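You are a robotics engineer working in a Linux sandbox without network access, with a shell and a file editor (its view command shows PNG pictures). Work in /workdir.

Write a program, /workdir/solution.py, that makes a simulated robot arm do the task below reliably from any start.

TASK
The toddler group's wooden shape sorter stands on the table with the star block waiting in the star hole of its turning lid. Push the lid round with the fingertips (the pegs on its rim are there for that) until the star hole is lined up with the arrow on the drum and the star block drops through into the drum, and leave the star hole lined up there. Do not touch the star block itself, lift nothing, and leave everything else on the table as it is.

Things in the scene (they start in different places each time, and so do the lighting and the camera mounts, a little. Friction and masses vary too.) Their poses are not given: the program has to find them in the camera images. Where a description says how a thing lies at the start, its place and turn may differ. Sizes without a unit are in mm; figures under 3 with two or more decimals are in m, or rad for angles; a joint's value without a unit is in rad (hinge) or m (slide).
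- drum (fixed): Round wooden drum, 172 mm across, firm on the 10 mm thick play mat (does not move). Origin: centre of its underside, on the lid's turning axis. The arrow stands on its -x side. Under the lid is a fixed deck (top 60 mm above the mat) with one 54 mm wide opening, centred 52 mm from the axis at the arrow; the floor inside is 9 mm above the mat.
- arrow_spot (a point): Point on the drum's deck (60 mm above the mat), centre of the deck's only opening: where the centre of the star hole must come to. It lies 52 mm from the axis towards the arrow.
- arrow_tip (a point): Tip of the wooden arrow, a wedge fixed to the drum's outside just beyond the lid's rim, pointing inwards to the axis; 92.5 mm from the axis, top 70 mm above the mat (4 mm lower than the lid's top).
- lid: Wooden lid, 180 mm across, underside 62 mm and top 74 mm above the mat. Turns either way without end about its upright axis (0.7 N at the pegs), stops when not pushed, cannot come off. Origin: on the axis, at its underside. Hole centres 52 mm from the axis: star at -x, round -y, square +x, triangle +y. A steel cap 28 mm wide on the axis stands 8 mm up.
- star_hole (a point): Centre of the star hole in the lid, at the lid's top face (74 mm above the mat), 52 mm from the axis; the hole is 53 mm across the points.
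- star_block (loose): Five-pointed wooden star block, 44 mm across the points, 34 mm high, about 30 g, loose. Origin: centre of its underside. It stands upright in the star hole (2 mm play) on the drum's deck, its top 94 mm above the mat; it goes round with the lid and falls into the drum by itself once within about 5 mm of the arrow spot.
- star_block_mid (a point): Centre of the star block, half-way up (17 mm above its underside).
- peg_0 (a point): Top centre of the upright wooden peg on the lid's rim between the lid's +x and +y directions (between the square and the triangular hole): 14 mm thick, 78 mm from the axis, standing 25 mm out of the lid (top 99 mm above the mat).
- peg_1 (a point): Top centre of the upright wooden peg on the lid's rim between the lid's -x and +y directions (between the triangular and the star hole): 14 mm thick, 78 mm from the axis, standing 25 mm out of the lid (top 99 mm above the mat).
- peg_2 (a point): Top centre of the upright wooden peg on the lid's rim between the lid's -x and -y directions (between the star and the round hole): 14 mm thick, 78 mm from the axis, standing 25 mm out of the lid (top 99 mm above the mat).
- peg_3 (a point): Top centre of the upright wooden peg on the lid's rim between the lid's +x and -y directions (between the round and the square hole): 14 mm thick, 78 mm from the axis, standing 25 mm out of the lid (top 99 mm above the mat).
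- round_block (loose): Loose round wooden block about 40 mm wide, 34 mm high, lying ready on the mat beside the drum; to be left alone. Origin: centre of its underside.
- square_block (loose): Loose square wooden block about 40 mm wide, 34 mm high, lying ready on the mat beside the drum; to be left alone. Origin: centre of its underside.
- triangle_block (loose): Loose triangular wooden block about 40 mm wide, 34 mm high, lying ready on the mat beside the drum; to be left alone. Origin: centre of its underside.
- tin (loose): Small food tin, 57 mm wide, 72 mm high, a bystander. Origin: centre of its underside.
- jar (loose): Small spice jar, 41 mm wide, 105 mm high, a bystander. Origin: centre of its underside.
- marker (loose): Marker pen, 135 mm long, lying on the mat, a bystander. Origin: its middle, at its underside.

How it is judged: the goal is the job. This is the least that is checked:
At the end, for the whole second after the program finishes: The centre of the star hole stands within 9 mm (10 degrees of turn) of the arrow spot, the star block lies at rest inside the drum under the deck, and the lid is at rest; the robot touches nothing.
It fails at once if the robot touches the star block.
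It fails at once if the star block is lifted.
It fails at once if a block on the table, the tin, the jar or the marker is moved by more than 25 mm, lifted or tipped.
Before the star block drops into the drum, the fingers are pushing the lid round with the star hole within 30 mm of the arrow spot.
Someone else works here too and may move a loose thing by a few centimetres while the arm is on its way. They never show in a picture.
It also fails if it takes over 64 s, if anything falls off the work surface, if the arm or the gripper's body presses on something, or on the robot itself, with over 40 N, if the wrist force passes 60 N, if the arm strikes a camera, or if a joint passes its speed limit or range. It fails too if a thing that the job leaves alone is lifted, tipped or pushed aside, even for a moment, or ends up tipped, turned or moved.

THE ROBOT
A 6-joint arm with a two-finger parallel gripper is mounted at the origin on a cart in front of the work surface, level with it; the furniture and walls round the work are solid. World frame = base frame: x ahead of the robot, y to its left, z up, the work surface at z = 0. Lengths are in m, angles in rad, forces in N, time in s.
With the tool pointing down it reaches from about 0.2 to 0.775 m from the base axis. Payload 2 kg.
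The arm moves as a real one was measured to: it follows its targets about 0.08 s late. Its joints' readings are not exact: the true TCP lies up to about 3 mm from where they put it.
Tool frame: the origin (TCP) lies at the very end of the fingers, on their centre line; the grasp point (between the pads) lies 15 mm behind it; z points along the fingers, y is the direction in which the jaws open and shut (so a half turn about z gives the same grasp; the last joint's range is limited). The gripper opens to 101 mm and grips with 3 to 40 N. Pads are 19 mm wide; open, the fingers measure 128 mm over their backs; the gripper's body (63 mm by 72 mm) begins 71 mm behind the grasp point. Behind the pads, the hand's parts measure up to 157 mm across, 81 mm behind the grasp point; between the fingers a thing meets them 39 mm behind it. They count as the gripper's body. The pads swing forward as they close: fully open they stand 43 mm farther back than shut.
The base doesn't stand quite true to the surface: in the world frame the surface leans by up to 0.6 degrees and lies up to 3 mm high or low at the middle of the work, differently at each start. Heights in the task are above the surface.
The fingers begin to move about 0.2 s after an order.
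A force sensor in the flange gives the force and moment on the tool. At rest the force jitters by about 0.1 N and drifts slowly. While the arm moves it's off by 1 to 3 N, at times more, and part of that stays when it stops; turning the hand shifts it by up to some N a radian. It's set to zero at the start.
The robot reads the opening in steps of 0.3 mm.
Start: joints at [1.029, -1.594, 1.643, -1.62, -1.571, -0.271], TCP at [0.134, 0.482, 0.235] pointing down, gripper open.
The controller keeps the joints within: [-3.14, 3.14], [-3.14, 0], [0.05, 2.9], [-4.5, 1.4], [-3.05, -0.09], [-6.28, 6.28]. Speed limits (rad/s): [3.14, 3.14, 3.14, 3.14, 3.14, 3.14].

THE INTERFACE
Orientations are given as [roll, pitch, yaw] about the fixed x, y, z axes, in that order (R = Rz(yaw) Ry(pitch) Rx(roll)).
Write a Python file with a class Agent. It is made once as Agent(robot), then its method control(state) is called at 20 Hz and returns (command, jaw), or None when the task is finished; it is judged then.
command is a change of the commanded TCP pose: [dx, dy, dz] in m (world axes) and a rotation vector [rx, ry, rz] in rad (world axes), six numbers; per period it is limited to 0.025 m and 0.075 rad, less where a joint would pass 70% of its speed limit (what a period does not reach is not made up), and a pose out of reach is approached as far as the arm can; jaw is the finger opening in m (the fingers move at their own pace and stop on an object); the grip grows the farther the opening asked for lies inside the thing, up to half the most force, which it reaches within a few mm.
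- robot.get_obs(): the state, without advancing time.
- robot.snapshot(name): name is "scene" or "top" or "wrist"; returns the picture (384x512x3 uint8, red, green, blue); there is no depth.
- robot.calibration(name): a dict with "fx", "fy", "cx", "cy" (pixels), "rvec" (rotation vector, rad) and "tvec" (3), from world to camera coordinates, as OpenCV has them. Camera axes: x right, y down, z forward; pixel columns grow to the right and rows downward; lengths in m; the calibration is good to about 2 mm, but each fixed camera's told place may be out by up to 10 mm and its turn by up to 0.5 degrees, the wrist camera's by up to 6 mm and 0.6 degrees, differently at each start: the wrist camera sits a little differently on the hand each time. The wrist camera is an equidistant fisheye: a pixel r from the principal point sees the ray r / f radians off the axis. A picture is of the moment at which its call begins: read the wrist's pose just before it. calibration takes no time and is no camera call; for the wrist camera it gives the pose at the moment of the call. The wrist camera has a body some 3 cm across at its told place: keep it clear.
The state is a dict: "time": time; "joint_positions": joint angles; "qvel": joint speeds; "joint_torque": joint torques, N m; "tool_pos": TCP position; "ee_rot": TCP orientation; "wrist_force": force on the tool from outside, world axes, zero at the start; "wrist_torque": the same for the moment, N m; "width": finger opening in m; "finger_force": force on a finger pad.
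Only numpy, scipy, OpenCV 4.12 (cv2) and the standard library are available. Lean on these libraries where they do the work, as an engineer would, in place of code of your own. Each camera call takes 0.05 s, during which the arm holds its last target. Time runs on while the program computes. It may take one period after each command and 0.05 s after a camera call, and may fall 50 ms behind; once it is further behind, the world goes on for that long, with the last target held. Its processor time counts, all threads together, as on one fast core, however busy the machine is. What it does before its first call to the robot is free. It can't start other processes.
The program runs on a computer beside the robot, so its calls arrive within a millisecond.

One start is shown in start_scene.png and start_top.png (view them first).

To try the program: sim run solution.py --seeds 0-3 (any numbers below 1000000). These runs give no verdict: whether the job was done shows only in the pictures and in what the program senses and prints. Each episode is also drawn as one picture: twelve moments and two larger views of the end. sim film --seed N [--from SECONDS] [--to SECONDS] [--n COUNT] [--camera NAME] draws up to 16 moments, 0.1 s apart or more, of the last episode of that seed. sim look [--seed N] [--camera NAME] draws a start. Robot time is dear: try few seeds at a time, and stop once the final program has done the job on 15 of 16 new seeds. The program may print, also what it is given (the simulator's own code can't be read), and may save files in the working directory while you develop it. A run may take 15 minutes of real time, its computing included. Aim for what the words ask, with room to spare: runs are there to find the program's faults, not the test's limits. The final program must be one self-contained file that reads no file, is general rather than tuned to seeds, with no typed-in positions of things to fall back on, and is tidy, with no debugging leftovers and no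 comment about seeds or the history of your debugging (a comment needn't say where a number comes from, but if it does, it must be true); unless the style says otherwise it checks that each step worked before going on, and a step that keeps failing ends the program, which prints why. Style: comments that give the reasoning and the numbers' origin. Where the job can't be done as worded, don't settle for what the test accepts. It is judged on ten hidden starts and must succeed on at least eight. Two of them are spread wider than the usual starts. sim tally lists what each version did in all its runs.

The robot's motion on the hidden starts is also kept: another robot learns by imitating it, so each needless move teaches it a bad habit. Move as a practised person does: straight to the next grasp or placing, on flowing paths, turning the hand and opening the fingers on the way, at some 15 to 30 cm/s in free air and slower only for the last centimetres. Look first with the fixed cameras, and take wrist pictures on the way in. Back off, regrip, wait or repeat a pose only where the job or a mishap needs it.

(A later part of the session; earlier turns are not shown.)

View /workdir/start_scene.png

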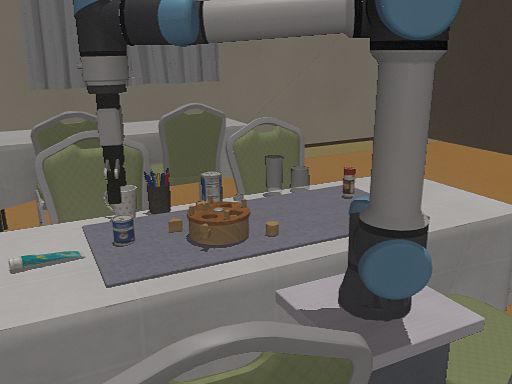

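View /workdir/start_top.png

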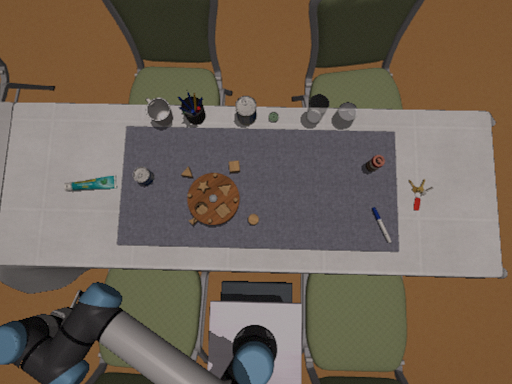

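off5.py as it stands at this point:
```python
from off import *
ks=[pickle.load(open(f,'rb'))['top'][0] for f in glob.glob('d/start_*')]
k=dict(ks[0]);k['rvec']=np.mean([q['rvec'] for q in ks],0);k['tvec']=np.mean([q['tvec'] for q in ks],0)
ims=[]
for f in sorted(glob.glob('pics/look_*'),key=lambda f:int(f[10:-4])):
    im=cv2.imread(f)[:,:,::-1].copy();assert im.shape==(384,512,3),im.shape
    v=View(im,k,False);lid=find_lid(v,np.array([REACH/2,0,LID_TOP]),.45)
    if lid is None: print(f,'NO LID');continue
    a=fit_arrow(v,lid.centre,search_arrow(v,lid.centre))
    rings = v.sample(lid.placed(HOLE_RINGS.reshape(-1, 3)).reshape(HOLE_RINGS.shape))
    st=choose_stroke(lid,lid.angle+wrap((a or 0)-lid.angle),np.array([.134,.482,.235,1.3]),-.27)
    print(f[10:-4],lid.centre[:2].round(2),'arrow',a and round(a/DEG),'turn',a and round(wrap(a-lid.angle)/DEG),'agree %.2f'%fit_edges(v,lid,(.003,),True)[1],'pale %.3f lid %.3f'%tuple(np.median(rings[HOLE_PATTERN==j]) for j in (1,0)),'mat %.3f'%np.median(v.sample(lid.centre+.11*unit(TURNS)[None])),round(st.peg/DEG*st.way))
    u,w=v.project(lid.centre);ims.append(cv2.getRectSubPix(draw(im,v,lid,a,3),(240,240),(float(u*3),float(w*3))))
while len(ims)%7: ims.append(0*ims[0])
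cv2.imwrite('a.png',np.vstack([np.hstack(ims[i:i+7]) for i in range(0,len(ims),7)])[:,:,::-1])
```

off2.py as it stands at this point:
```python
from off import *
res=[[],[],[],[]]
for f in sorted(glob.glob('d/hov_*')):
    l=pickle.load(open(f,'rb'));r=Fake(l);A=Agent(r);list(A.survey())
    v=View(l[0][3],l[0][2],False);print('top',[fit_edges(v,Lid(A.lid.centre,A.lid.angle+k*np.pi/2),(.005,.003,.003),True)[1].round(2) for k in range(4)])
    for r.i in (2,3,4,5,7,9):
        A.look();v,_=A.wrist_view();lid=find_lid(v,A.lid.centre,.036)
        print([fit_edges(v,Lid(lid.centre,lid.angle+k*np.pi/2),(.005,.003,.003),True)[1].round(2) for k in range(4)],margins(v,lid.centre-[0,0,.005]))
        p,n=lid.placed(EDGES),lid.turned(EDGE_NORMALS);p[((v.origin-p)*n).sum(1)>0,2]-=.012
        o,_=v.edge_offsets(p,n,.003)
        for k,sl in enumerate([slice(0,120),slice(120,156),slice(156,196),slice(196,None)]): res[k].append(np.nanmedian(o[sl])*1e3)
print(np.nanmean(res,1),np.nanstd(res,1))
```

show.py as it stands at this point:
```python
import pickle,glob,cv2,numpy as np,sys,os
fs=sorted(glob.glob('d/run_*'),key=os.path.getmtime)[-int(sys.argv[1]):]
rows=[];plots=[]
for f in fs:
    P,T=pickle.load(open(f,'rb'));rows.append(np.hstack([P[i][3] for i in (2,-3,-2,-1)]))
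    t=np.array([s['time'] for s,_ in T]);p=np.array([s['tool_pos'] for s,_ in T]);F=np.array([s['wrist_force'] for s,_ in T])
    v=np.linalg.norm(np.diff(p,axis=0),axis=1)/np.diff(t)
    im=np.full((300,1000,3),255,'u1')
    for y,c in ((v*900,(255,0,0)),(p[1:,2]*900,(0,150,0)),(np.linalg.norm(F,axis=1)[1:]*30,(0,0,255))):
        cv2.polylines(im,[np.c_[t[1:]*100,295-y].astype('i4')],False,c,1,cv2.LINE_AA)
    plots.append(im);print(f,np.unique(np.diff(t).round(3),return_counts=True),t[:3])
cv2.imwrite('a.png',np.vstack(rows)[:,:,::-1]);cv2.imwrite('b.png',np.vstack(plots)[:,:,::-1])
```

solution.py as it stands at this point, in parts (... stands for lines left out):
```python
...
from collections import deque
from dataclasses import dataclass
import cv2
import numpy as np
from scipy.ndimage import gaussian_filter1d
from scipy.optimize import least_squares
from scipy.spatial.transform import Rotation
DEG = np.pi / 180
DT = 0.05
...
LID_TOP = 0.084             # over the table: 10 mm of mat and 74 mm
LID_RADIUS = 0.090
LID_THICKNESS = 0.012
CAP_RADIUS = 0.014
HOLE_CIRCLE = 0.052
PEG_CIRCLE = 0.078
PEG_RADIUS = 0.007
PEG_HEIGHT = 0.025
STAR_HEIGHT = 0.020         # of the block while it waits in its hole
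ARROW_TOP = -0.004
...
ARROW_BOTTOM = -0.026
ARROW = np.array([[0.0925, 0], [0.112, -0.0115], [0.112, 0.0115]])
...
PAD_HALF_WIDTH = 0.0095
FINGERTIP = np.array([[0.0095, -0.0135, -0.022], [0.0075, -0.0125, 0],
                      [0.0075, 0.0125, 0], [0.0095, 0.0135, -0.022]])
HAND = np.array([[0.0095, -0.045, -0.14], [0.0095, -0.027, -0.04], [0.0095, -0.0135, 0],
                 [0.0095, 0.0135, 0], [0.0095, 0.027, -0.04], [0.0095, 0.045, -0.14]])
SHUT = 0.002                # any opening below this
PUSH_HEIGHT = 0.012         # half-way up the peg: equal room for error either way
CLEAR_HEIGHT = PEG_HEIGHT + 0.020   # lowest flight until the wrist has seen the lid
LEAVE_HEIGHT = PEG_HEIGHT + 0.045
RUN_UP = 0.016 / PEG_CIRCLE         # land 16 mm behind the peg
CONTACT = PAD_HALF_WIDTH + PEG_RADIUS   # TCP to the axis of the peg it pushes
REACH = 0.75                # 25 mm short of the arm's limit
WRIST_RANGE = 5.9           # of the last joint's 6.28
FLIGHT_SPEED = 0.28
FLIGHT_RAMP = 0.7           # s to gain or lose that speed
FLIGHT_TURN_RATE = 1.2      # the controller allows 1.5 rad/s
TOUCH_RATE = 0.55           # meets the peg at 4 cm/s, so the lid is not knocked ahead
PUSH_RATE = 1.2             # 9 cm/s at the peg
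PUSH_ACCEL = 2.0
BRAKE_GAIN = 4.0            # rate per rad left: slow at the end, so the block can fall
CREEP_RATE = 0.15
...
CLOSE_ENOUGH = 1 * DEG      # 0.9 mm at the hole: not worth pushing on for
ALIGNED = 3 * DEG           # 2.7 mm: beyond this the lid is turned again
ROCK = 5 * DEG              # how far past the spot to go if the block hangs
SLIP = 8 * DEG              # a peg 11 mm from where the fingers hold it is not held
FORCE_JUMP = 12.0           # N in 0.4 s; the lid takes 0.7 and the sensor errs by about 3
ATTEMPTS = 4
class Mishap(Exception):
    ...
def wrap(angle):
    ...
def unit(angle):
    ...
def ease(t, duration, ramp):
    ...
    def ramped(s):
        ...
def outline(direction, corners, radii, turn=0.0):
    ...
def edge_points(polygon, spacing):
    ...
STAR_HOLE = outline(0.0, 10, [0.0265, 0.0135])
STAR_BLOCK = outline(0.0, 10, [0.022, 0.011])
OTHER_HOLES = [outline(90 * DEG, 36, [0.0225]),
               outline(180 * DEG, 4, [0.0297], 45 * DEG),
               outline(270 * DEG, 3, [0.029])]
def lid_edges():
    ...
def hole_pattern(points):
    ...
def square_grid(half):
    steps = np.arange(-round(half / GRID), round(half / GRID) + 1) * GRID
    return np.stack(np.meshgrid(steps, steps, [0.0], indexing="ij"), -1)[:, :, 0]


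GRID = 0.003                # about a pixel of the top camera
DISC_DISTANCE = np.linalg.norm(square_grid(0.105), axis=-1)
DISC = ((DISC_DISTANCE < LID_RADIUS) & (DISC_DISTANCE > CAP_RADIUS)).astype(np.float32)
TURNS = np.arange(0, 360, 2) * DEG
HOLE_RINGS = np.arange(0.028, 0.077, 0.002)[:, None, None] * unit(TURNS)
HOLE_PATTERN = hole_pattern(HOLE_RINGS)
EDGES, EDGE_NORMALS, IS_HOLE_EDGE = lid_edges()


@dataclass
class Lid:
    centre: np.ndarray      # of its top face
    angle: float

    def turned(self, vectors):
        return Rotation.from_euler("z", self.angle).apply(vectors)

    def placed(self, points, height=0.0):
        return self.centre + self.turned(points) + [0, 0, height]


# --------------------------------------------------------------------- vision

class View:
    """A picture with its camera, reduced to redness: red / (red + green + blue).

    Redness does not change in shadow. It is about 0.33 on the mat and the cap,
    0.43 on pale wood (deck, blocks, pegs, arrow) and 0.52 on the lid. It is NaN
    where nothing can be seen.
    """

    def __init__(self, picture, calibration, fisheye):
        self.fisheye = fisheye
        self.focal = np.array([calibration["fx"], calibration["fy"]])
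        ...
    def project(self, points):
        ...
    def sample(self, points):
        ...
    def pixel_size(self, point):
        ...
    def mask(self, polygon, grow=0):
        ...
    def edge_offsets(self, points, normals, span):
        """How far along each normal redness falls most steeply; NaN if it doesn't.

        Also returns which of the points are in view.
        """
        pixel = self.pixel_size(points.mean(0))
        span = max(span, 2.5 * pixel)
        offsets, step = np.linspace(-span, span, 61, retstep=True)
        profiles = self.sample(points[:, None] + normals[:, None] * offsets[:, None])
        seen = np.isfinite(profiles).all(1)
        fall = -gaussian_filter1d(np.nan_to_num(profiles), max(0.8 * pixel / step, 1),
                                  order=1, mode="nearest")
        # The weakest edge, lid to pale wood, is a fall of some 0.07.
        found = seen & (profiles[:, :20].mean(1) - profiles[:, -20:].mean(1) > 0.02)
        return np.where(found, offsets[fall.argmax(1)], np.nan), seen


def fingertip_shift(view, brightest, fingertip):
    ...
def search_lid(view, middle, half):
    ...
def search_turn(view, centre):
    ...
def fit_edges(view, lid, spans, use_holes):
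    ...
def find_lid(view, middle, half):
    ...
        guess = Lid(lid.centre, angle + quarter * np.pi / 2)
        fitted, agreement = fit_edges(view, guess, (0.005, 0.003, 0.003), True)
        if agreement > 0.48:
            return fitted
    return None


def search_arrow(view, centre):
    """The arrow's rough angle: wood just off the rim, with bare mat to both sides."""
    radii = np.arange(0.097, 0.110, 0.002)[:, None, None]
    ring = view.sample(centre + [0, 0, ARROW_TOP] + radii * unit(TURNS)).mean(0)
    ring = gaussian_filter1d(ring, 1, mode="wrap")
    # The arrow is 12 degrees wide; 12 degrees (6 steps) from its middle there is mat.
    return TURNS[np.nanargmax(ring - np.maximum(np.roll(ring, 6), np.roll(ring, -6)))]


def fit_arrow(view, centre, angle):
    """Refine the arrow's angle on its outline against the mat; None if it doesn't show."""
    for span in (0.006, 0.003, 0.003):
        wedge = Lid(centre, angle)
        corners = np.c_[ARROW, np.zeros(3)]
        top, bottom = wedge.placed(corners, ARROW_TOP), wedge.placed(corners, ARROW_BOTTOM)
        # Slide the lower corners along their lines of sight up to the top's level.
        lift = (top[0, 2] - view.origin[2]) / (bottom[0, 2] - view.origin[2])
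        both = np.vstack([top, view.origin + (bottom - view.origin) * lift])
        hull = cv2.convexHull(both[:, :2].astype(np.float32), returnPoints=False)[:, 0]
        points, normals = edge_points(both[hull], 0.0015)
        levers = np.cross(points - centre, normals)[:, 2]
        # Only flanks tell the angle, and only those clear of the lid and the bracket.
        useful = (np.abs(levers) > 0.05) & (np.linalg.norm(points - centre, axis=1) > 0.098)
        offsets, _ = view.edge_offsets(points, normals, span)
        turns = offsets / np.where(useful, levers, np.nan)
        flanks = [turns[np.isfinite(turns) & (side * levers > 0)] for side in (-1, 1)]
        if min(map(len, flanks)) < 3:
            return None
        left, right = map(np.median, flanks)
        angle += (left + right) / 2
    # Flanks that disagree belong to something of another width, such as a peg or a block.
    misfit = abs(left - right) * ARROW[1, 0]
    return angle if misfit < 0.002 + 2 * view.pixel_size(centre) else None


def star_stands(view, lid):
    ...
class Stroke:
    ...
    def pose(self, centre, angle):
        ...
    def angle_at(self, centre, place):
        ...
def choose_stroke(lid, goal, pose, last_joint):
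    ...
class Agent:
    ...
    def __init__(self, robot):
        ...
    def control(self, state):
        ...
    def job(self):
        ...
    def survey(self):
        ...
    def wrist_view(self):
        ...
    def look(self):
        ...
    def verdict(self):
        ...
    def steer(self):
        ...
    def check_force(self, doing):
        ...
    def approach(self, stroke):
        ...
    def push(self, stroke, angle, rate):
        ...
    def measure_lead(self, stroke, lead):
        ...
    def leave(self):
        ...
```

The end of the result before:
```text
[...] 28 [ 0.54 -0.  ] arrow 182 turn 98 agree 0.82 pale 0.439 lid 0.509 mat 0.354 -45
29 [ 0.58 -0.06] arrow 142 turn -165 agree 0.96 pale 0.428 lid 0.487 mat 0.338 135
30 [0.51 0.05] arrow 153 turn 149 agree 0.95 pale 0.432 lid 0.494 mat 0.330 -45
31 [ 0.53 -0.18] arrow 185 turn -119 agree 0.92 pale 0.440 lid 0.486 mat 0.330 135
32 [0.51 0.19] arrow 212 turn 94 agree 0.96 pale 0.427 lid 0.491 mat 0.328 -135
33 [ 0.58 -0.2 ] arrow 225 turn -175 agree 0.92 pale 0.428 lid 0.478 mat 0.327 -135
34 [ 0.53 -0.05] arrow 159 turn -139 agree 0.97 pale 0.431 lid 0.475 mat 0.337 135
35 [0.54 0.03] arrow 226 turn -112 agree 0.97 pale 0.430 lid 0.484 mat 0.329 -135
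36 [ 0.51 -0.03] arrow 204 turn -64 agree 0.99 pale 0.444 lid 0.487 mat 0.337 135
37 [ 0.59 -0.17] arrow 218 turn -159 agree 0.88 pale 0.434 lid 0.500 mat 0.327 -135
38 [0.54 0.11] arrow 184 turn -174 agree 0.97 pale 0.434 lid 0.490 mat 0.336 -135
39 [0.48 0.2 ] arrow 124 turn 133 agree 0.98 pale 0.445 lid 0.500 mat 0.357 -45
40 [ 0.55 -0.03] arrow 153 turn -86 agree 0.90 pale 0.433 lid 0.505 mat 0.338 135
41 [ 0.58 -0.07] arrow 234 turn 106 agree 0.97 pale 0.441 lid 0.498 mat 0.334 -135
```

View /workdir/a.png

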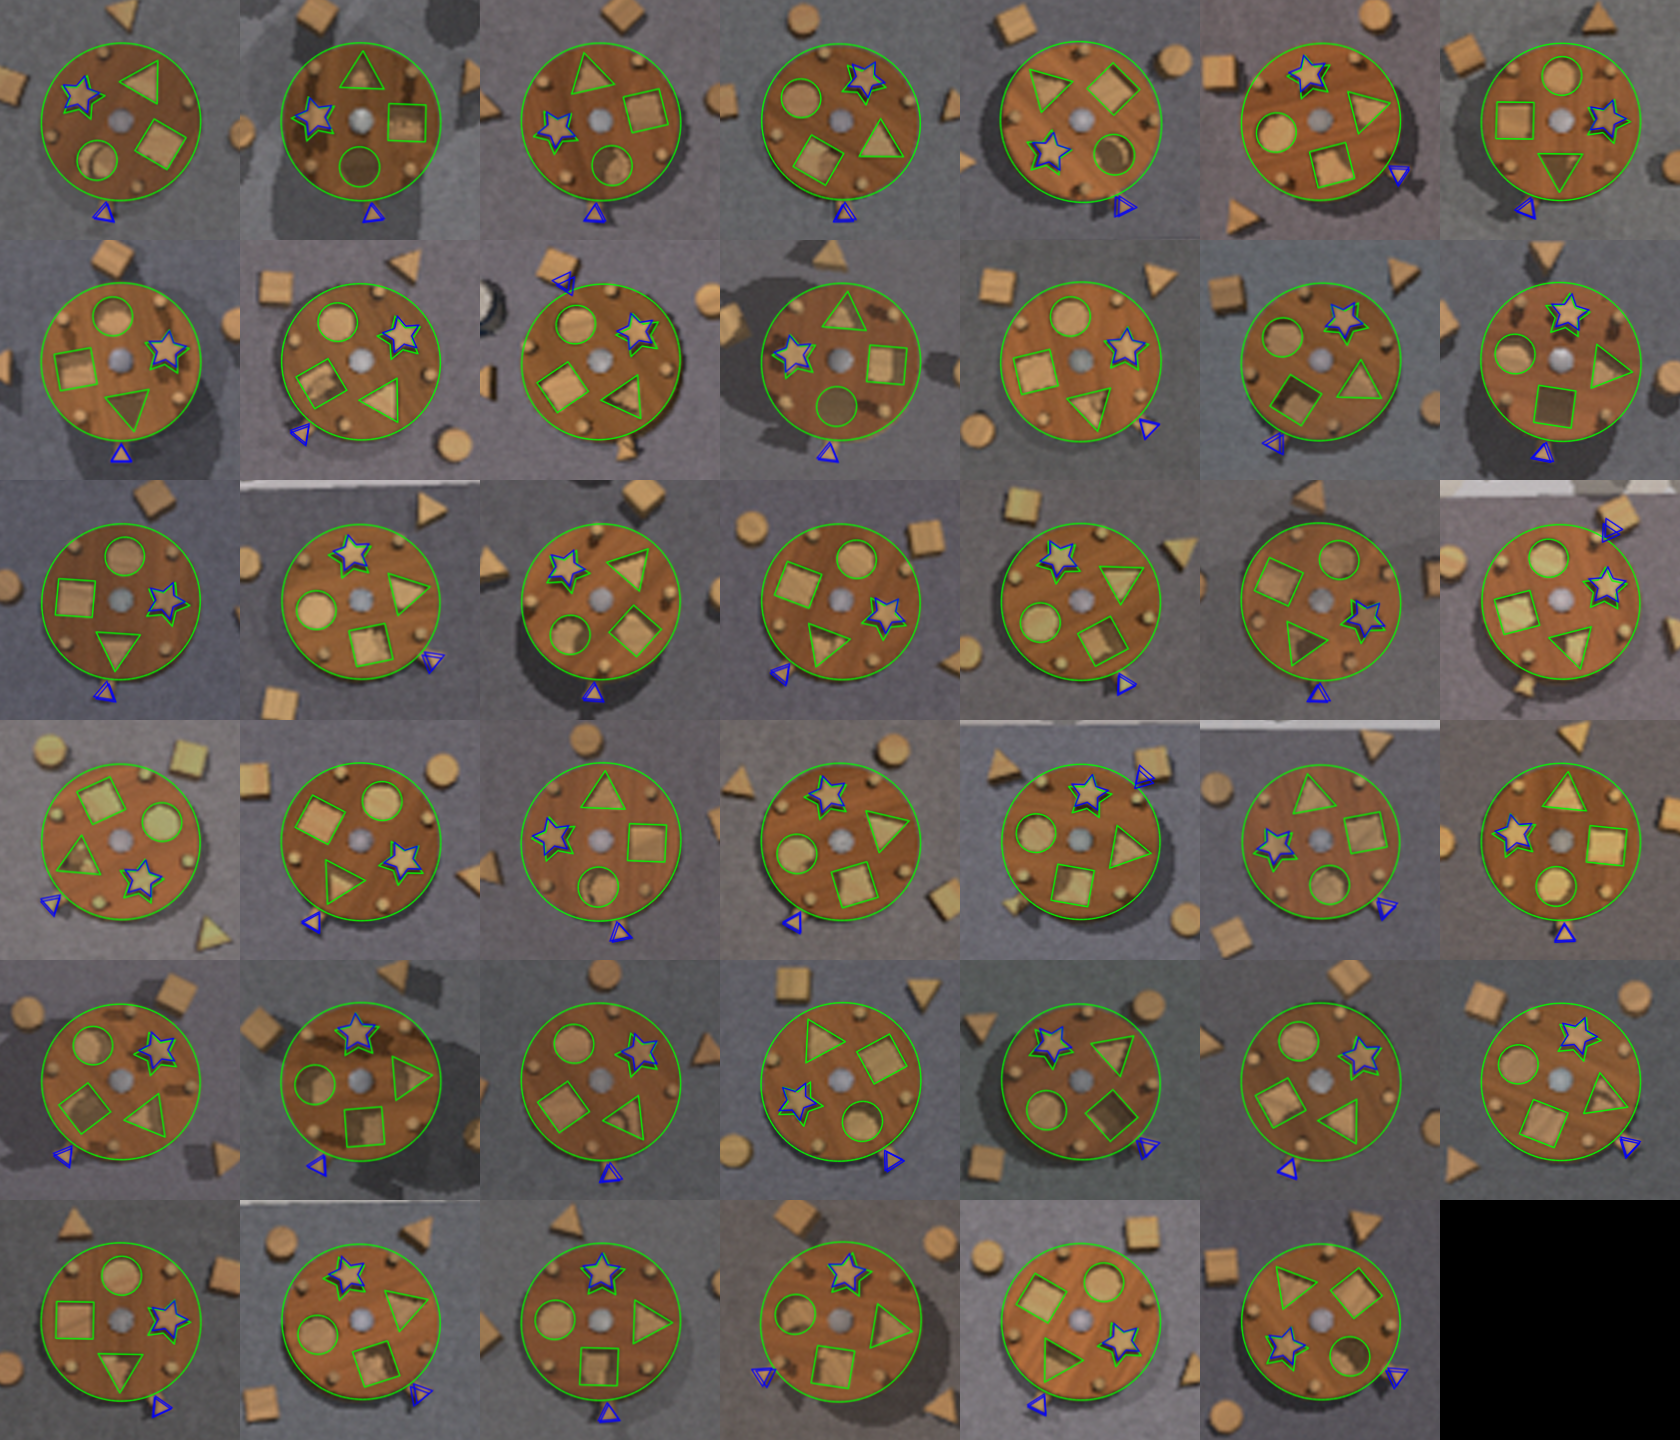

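```bash
cd /workdir; python3 - <<'E'
s=open('solution.py').read()
def rep(a,b):
    global s
    assert s.count(a)==1,(s.count(a),a)
    s=s.replace(a,b)
i=s.index('def search_arrow');j=s.index('def fit_arrow')
s=s[:i]+'''def search_arrow(view, centre):
    """The arrow's rough angle: wood just off the rim, with bare mat beside and behind it.

    A loose block's corner may come as near the rim, but the block goes on behind.
    """
    radii = np.arange(0.096, 0.131, 0.002)[:, None]
    beside = np.arange(-8, 9) * TURNS[1]
    # With its bracket the arrow is about 18 mm wide all along.
    template = (radii < ARROW[1, 0]) & (np.abs(beside) * radii < 0.009)
    ring = view.sample(centre + [0, 0, ARROW_TOP] + radii[..., None] * unit(TURNS))
    ring = np.pad(np.nan_to_num(ring, nan=MAT_REDNESS), ((0, 0), (8, 8)), "wrap")
    return TURNS[cv2.matchTemplate(ring, template.astype(np.float32), cv2.TM_CCOEFF_NORMED).argmax()]


'''+s[j:]
rep('''    Redness does not change in shadow. It is about 0.33 on the mat and the cap,
    0.43 on pale wood (deck, blocks, pegs, arrow) and 0.52 on the lid. It is NaN
    where nothing can be seen.''','''    Redness hardly changes in shadow. It is about 0.33 on the mat and the cap,
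    0.43 on pale wood (deck, blocks, pegs, arrow) and 0.49 on the lid. It is NaN
    where nothing can be seen.''')
rep('is a fall of some 0.07.','is a fall of 0.04 or more.')
rep('.mean(1) > 0.02)','.mean(1) > 0.015)')
rep('nan=MAT_REDNESS','nan=1 / 3')
rep('nan=0.42','nan=0.41')
open('solution.py','w').write(s)
s=open('off5.py').read()
s=s.replace("    st=choose","""    radii = np.arange(0.096, 0.131, 0.002)[:, None];T=(radii < ARROW[1, 0]) & (np.abs(np.arange(-8, 9) * TURNS[1]) * radii < 0.009)
    sc=cv2.matchTemplate(np.pad(v.sample(lid.centre + [0, 0, ARROW_TOP] + radii[..., None] * unit(TURNS)),((0,0),(8,8)),'wrap'),T.astype('f4'),cv2.TM_CCOEFF_NORMED)[0]
    print('ncc %.2f / %.2f'%(sc.max(),np.roll(sc,-sc.argmax())[8:-8].max()),end=' ')
    st=choose""")
open('off5.py','w').write(s)
E
for i in $(seq 541 563); do sim look --seed $i --camera top >/dev/null; done; python3 off5.py | cut -c1-72;  python3 off2.py | sed 's/np.float64//g' | head -8
```

View /workdir/a.png

```text
ncc 0.89 / 0.23 1 [0.54 0.09] arrow 169 turn 111 agree 0.88 pale 0.430 l
ncc 0.91 / 0.17 2 [ 0.52 -0.07] arrow 186 turn 99 agree 0.94 pale 0.437 
ncc 0.87 / 0.19 3 [ 0.53 -0.1 ] arrow 175 turn 73 agree 0.96 pale 0.441 
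ncc 0.93 / 0.17 4 [ 0.57 -0.16] arrow 181 turn -148 agree 0.91 pale 0.43
ncc 0.92 / 0.25 5 [ 0.45 -0.21] arrow 206 turn 72 agree 0.79 pale 0.436 
ncc 0.82 / 0.13 6 [0.55 0.14] arrow 236 turn -138 agree 0.94 pale 0.453 
ncc 0.88 / 0.18 7 [0.54 0.08] arrow 158 turn -110 agree 0.92 pale 0.453 
ncc 0.85 / 0.32 8 [0.52 0.01] arrow 179 turn -100 agree 0.96 pale 0.436 
ncc 0.88 / 0.31 9 [ 0.56 -0.07] arrow 140 turn -160 agree 0.96 pale 0.43
ncc 0.74 / 0.35 10 [0.58 0.25] arrow 196 turn -109 agree 0.93 pale 0.441
ncc 0.88 / 0.37 11 [0.54 0.08] arrow 172 turn 87 agree 0.97 pale 0.424 l
ncc 0.90 / 0.15 12 [0.48 0.06] arrow 225 turn -58 agree 0.99 pale 0.437 
ncc 0.90 / 0.37 13 [0.53 0.18] arrow 150 turn -177 agree 0.93 pale 0.432
ncc 0.85 / 0.33 14 [ 0.5  -0.18] arrow 168 turn 178 agree 0.96 pale 0.42
ncc 0.84 / 0.27 15 [0.57 0.14] arrow 170 turn -95 agree 0.80 pale 0.426 
ncc 0.86 / 0.19 16 [ 0.6 -0.1] arrow 230 turn -141 agree 0.95 pale 0.424
ncc 0.82 / 0.24 17 [0.58 0.06] arrow 175 turn 127 agree 0.92 pale 0.433 
ncc 0.81 / 0.25 18 [ 0.58 -0.12] arrow 140 turn -108 agree 0.97 pale 0.4
ncc 0.81 / 0.11 19 [ 0.55 -0.01] arrow 207 turn 179 agree 0.95 pale 0.43
ncc 0.83 / 0.26 20 [ 0.53 -0.19] arrow 178 turn -67 agree 0.99 pale 0.43
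ncc 0.68 / 0.33 21 [ 0.6  -0.14] arrow 156 turn -127 agree 0.96 pale 0.4
ncc 0.85 / 0.34 22 [ 0.58 -0.08] arrow 131 turn -73 agree 0.96 pale 0.40
ncc 0.85 / 0.16 23 [ 0.53 -0.05] arrow 149 turn -93 agree 0.96 pale 0.43
ncc 0.90 / 0.30 24 [0.52 0.17] arrow 191 turn 104 agree 0.95 pale 0.439 
ncc 0.88 / 0.23 25 [ 0.54 -0.1 ] arrow 149 turn 134 agree 0.92 pale 0.42
ncc 0.86 / 0.31 26 [0.59 0.01] arrow 133 turn 144 agree 0.97 pale 0.425 
ncc 0.85 / 0.22 27 [ 0.63 -0.02] arrow 224 turn 124 agree 0.85 pale 0.41
ncc 0.90 / 0.15 28 [ 0.54 -0.  ] arrow 182 turn 98 agree 0.85 pale 0.439
ncc 0.86 / 0.27 29 [ 0.58 -0.06] arrow 142 turn -164 agree 0.98 pale 0.4
ncc 0.90 / 0.13 30 [0.51 0.05] arrow 153 turn 149 agree 0.96 pale 0.432 
ncc 0.88 / 0.28 31 [ 0.53 -0.18] arrow 185 turn -119 agree 0.92 pale 0.4
ncc 0.88 / 0.16 32 [0.51 0.19] arrow 212 turn 94 agree 0.96 pale 0.427 l
ncc 0.88 / 0.47 33 [ 0.58 -0.2 ] arrow 225 turn -175 agree 0.93 pale 0.4
ncc 0.85 / 0.20 34 [ 0.53 -0.05] arrow 159 turn -139 agree 0.98 pale 0.4
ncc 0.86 / 0.19 35 [0.54 0.03] arrow 226 turn -112 agree 0.98 pale 0.430
ncc 0.85 / 0.26 36 [ 0.51 -0.03] arrow 204 turn -64 agree 0.99 pale 0.44
ncc 0.88 / 0.18 37 [ 0.59 -0.17] arrow 218 turn -159 agree 0.88 pale 0.4
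ncc 0.89 / 0.24 38 [0.54 0.11] arrow 184 turn -174 agree 0.97 pale 0.434
ncc 0.88 / 0.57 39 [0.48 0.2 ] arrow 124 turn 133 agree 0.98 pale 0.445 
ncc 0.91 / 0.24 40 [ 0.55 -0.03] arrow 153 turn -86 agree 0.91 pale 0.43
ncc 0.89 / 0.25 41 [ 0.58 -0.07] arrow 234 turn 106 agree 0.98 pale 0.44
ncc 0.89 / 0.20 42 [ 0.52 -0.06] arrow 187 turn -117 agree 0.90 pale 0.4
ncc 0.87 / 0.19 43 [0.56 0.22] arrow 124 turn 104 agree 0.97 pale 0.425 
ncc 0.91 / 0.18 44 [0.55 0.04] arrow 173 turn -113 agree 0.81 pale 0.431
ncc 0.88 / 0.50 45 [0.56 0.12] arrow 169 turn -71 agree 0.90 pale 0.446 
ncc 0.91 / 0.27 46 [0.56 0.17] arrow 234 turn -67 agree 0.92 pale 0.435 
ncc 0.84 / 0.30 47 [ 0.59 -0.08] arrow 181 turn -167 agree 0.99 pale 0.4
ncc 0.90 / 0.19 48 [ 0.53 -0.01] arrow 176 turn -73 agree 0.96 pale 0.41
ncc 0.83 / 0.16 49 [0.57 0.1 ] arrow 183 turn -91 agree 0.97 pale 0.441 
ncc 0.87 / 0.36 50 [ 0.58 -0.03] arrow 156 turn 70 agree 0.97 pale 0.426
ncc 0.85 / 0.42 51 [0.53 0.18] arrow 199 turn -161 agree 0.98 pale 0.434
ncc 0.84 / 0.16 52 [ 0.5  -0.13] arrow 141 turn 179 agree 0.93 pale 0.44
ncc 0.87 / 0.18 53 [ 0.58 -0.01] arrow 202 turn -172 agree 0.94 pale 0.4
ncc 0.88 / 0.28 54 [0.55 0.12] arrow 214 turn -167 agree 0.96 pale 0.431
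ncc 0.89 / 0.09 55 [ 0.51 -0.08] arrow 222 turn 163 agree 0.99 pale 0.42
ncc 0.84 / 0.23 56 [ 0.54 -0.21] arrow 203 turn 139 agree 0.97 pale 0.43
ncc 0.70 / 0.37 57 [ 0.58 -0.23] arrow 128 turn -80 agree 0.89 pale 0.43
ncc 0.90 / 0.29 58 [0.48 0.11] arrow 214 turn -76 agree 1.00 pale 0.438 
ncc 0.85 / 0.35 59 [ 0.61 -0.07] arrow 141 turn 76 agree 0.96 pale 0.441
ncc 0.88 / 0.23 60 [0.58 0.1 ] arrow 190 turn -176 agree 0.96 pale 0.450
ncc 0.84 / 0.22 61 [ 0.56 -0.21] arrow 137 turn 157 agree 0.88 pale 0.43
ncc 0.82 / 0.43 62 [0.59 0.15] arrow 197 turn 132 agree 0.95 pale 0.433 
ncc 0.86 / 0.08 63 [0.49 0.02] arrow 138 turn 62 agree 0.99 pale 0.425 l
ncc 0.93 / 0.18 64 [0.58 0.  ] arrow 200 turn -172 agree 0.90 pale 0.437
top [(0.98), (0.28), (0.17), (0.3)]
[(0.74), (0.19), (0.08), (0.14)] ((0.91), (0.93), (0.72))
[(0.87), (0.2), (0.07), (0.16)] ((0.84), (0.92), (0.72))
[(0.93), (0.16), (0.13), (0.21)] ((0.92), (0.92), (0.73))
[(0.9), (0.19), (0.18), (0.22)] ((0.97), (0.88), (0.69))
[(0.77), (0.14), (0.08), (0.21)] ((0.87), (0.77), (0.66))
[(0.86), (0.21), (0.08), (0.21)] ((1.0), (0.83), (0.74))
top [(0.95), (0.29), (0.14), (0.3)]
```

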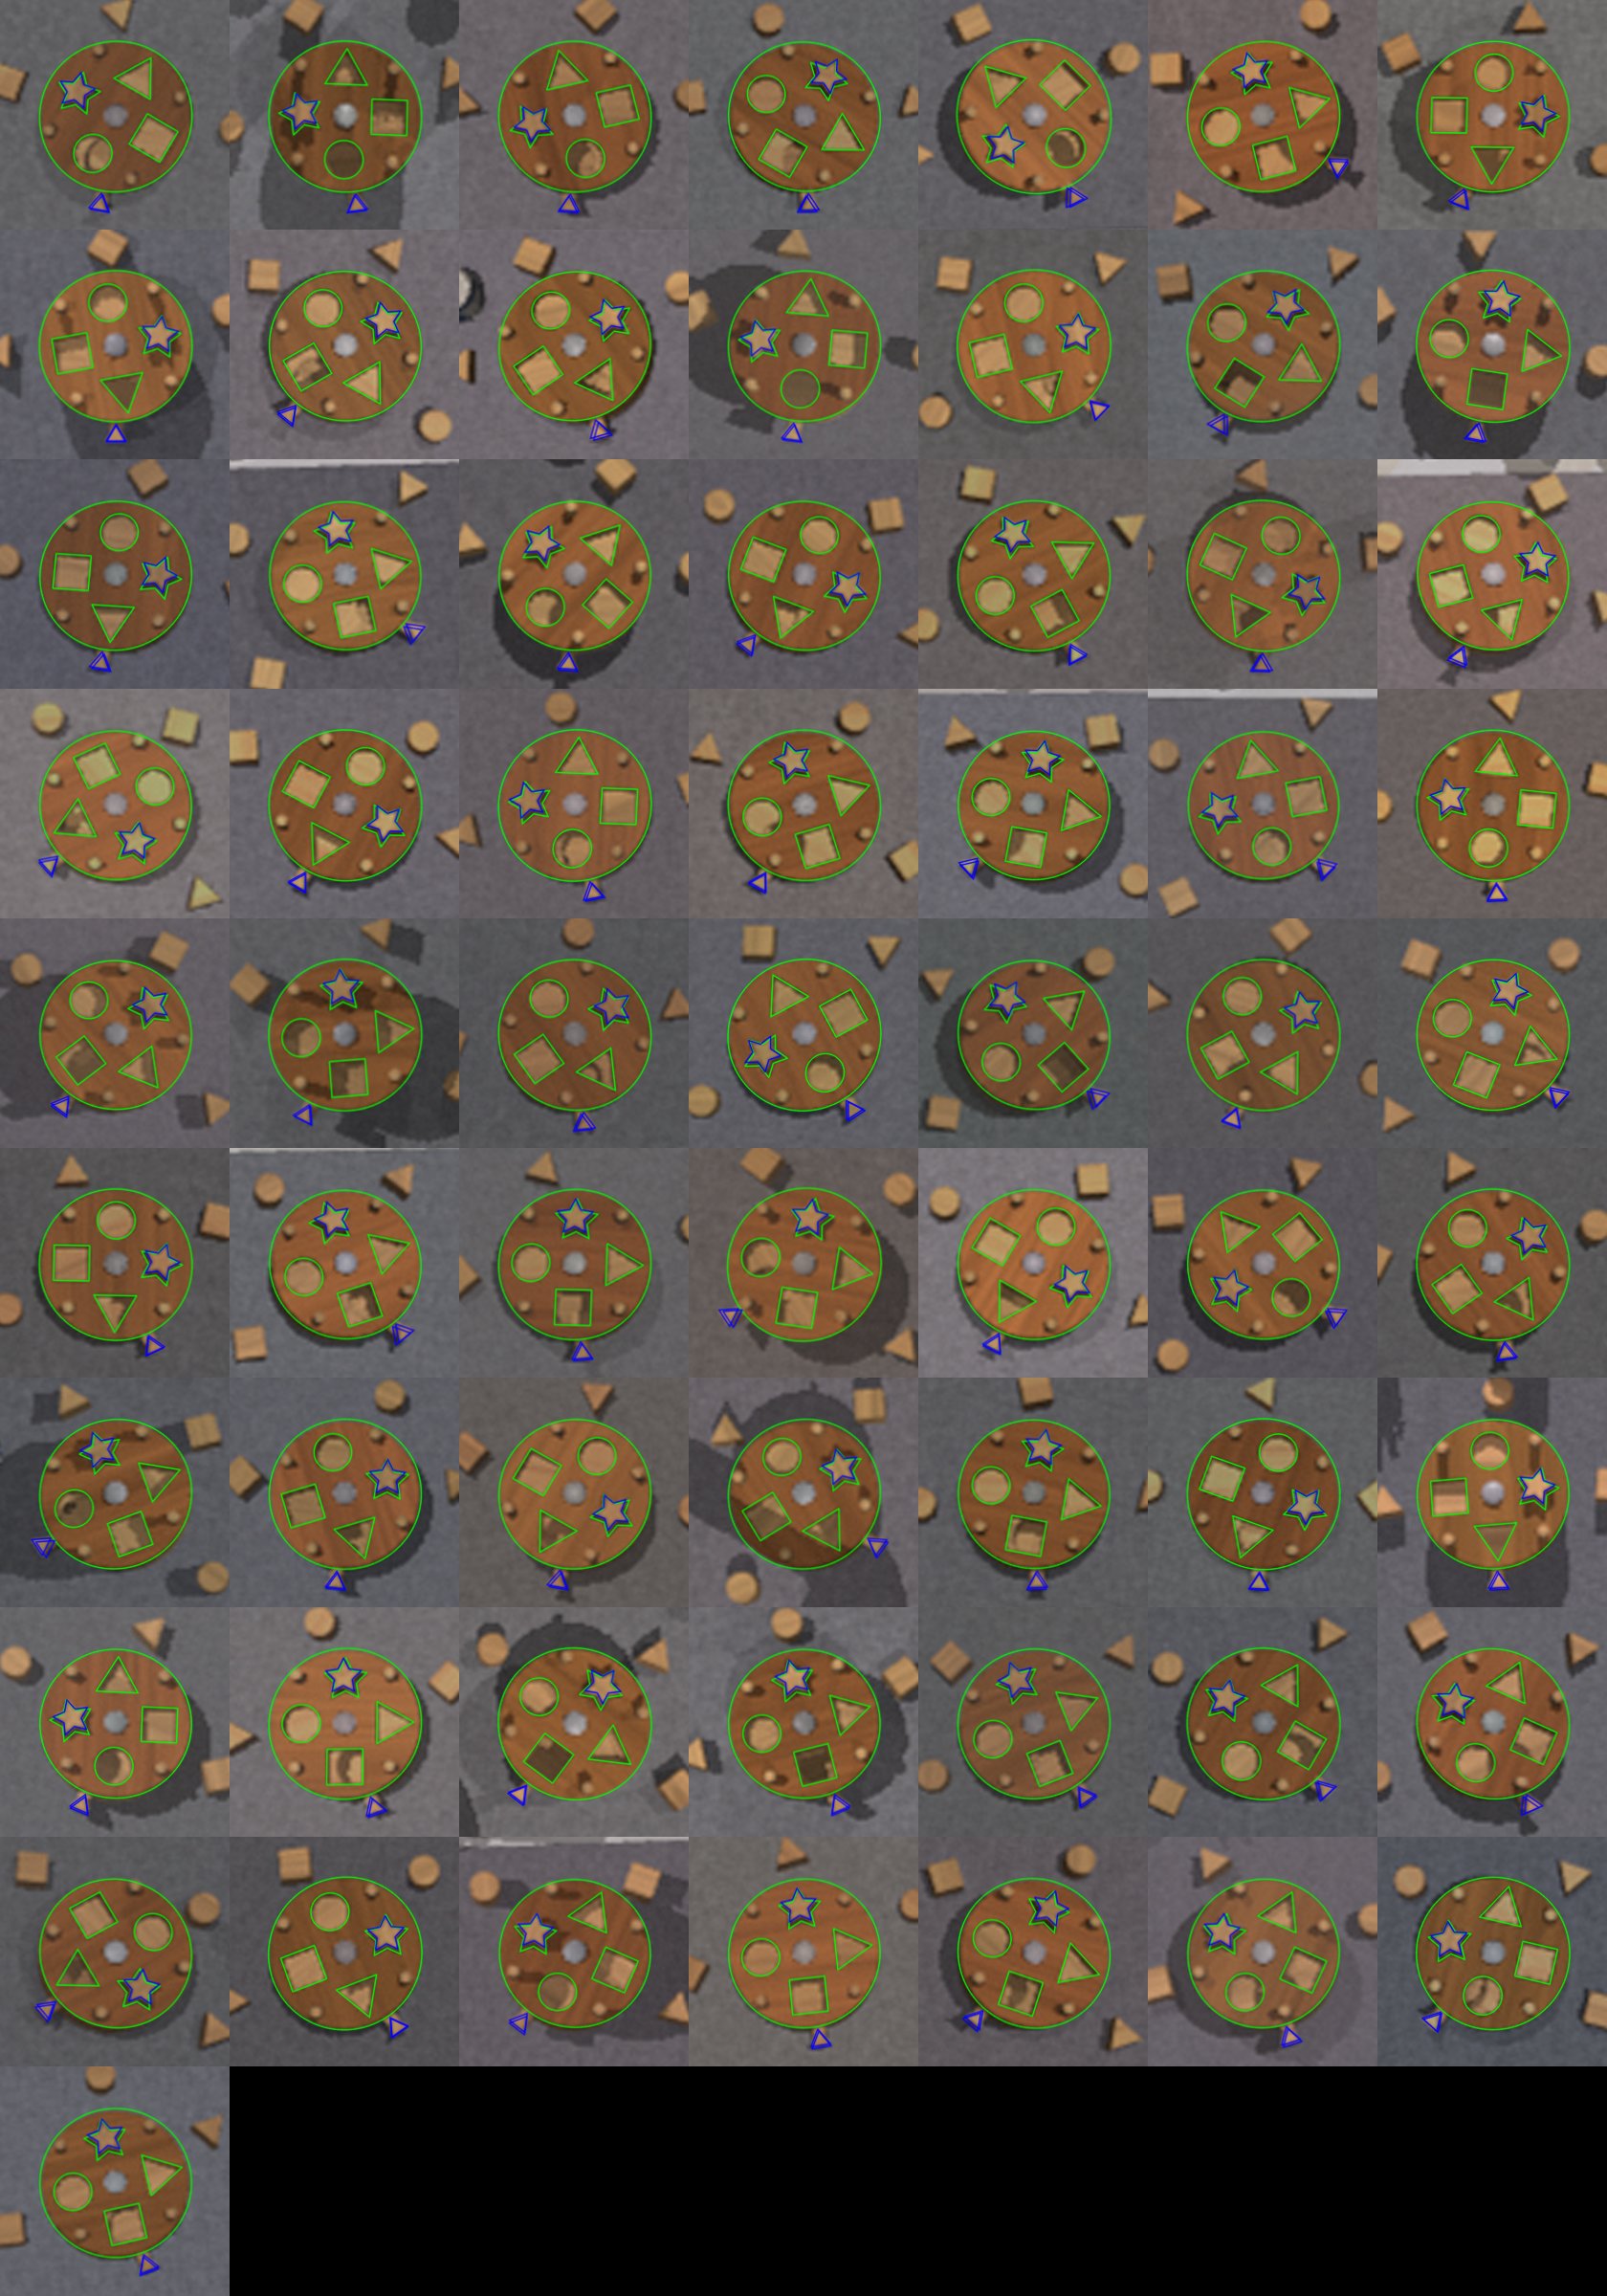

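```bash
cd /workdir; cat > fa.py <<'E'

_B = Agent
class Agent(_B):
    n = 0
    def push(s, k, a, r):
        s.n += 1
        yield from super().push(k, a, r)
        if s.n == 1:
            a = k.angle_at(s.lid.centre, s.target[:3]); a = s.lid.angle + wrap(a - s.lid.angle)
            for i in range(1, 11): yield k.pose(s.steer(), a + k.way*i*1.1*DEG)
E
cat > fb.py <<'E'

_B = Agent
class Agent(_B):
    def survey(s):
        yield from super().survey()
        s.lid.angle += 25*DEG; s.lid.centre += [.012, -.012, 0]
E
cat > fc.py <<'E'

_B = Agent
class Agent(_B):
    n = 0
    def look(s):
        p = super().look()
        if s.standing is False and s.n == 0: s.standing = True; s.n = 1
        return p
E
for p in "fa 509" "fb 513" "fc 556"; do set -- $p; cat solution.py hook.py $1.py > dev_$1.py; sim run dev_$1.py --seeds $2; done; python3 show.py 3
```

View /workdir/b.png

```text
seed 509: ran (12.55 s)
  peaks (forces smoothed over 0.04 s; joint_speed as a share of its limit): {'wrist_N': 2.86, 'joint_speed': 0.44}
  printed:
      stroke -1 -135 [565.1 235.9  84. ] lid 304.7 arrow 195.9
      t1.80 [576.2 229.6  83.2] lid 304.4 arrow 195.9 True z0.208
      t2.20 [575.7 231.   83.8] lid 304.3 arrow 194.1 True z0.159
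      t4.15 [573.2 232.4  84.4] lid 247.1 arrow 194.1 True z0.096
         lead 0.4
      t4.75 [573.2 233.9  84.4] lid 210.4 arrow 195.3 True z0.096
         lead 0.6
      t5.55 [573.4 234.4  84.6] lid 195.9 arrow 195.3 False z0.096
         lead 1.0
      t6.85 [573.2 234.1  84.3] lid 185.0 arrow 195.4 False z0.154
    Not done yet: the star hole is 10.4 degrees from the arrow.
      stroke 1 135 [573.2 234.1  84.3] lid 185.0 arrow 195.4
      t8.25 [574.3 233.6  84. ] lid 185.3 arrow 195.4 False z0.155
      t8.65 [574.7 233.5  84.1] lid 185.1 arrow 195.4 False z0.147
      t9.75 [574.6 233.6  84.3] lid 188.8 arrow 195.4 False z0.096
         lead -0.5
      t10.40 [574.6 233.5  84.3] lid 195.1 arrow 195.3 False z0.096
         lead -0.7
      t11.20 [575.  233.4  84.1] lid 195.2 arrow 195.3 False z0.154
    Done: the star block is in, the hole 0.1 degrees from the arrow.
seed 509 drawn, picture: /workdir/pics/film_23_509.png
1 run
seed 513: ran (10.1 s)
  peaks (forces smoothed over 0.04 s; joint_speed as a share of its limit): {'wrist_N': 2.97, 'joint_speed': 0.41}
  printed:
      stroke 1 -45 [ 521.4 -171.4   84. ] lid 375.7 arrow 528.4
      t3.20 [ 501.3 -164.5   84.8] lid 351.1 arrow 528.5 True z0.210
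      t3.60 [ 502.1 -164.7   84.7] lid 351.0 arrow 528.7 True z0.163
      t6.55 [ 500.1 -165.9   85.3] lid 476.1 arrow 528.7 True z0.097
         lead 0.5
      t7.15 [ 500.1 -166.6   85.4] lid 514.1 arrow 528.1 True z0.097
         lead 0.2
      t7.95 [ 500.3 -166.9   85.5] lid 528.3 arrow 528.7 False z0.097
         lead 0.4
      t8.75 [ 500.4 -167.3   85.3] lid 528.4 arrow 528.6 False z0.155
    Done: the star block is in, the hole 0.2 degrees from the arrow.
seed 513 drawn, picture: /workdir/pics/film_24_513.png
1 run
seed 556: ran (8.35 s)
  peaks (forces smoothed over 0.04 s; joint_speed as a share of its limit): {'wrist_N': 2.88, 'joint_speed': 0.37}
  printed:
      stroke -1 -135 [ 583.6 -205.1   84. ] lid 207.3 arrow 127.8
      t2.90 [ 586.4 -212.9   87.1] lid 207.3 arrow 125.7 True z0.209
      t3.30 [ 586.  -212.3   86.8] lid 207.1 arrow 125.7 True z0.161
      t4.85 [ 585.  -212.2   86.9] lid 175.9 arrow 125.7 True z0.099
         lead -1.5
      t5.40 [ 584.  -212.    86.8] lid 142.0 arrow 127.3 True z0.099
         lead -1.3
      t6.20 [ 583.6 -211.8   86.8] lid 127.3 arrow 127.5 False z0.099
         lead -1.3
      t7.00 [ 583.  -211.7   86.6] lid 127.3 arrow 127.4 False z0.156
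    Done: the star block is in, the hole 0.1 degrees from the arrow.
seed 556 drawn, picture: /workdir/pics/film_25_556.png
1 run
d/run_565_235.pkl (array([0.05, 0.1 ]), array([202,  11])) [0.   0.1  0.15]
d/run_521_-171.pkl (array([0.05, 0.1 ]), array([163,   6])) [0.   0.1  0.15]
d/run_583_-205.pkl (array([0.05, 0.1 ]), array([128,   6])) [0.   0.1  0.15]
```

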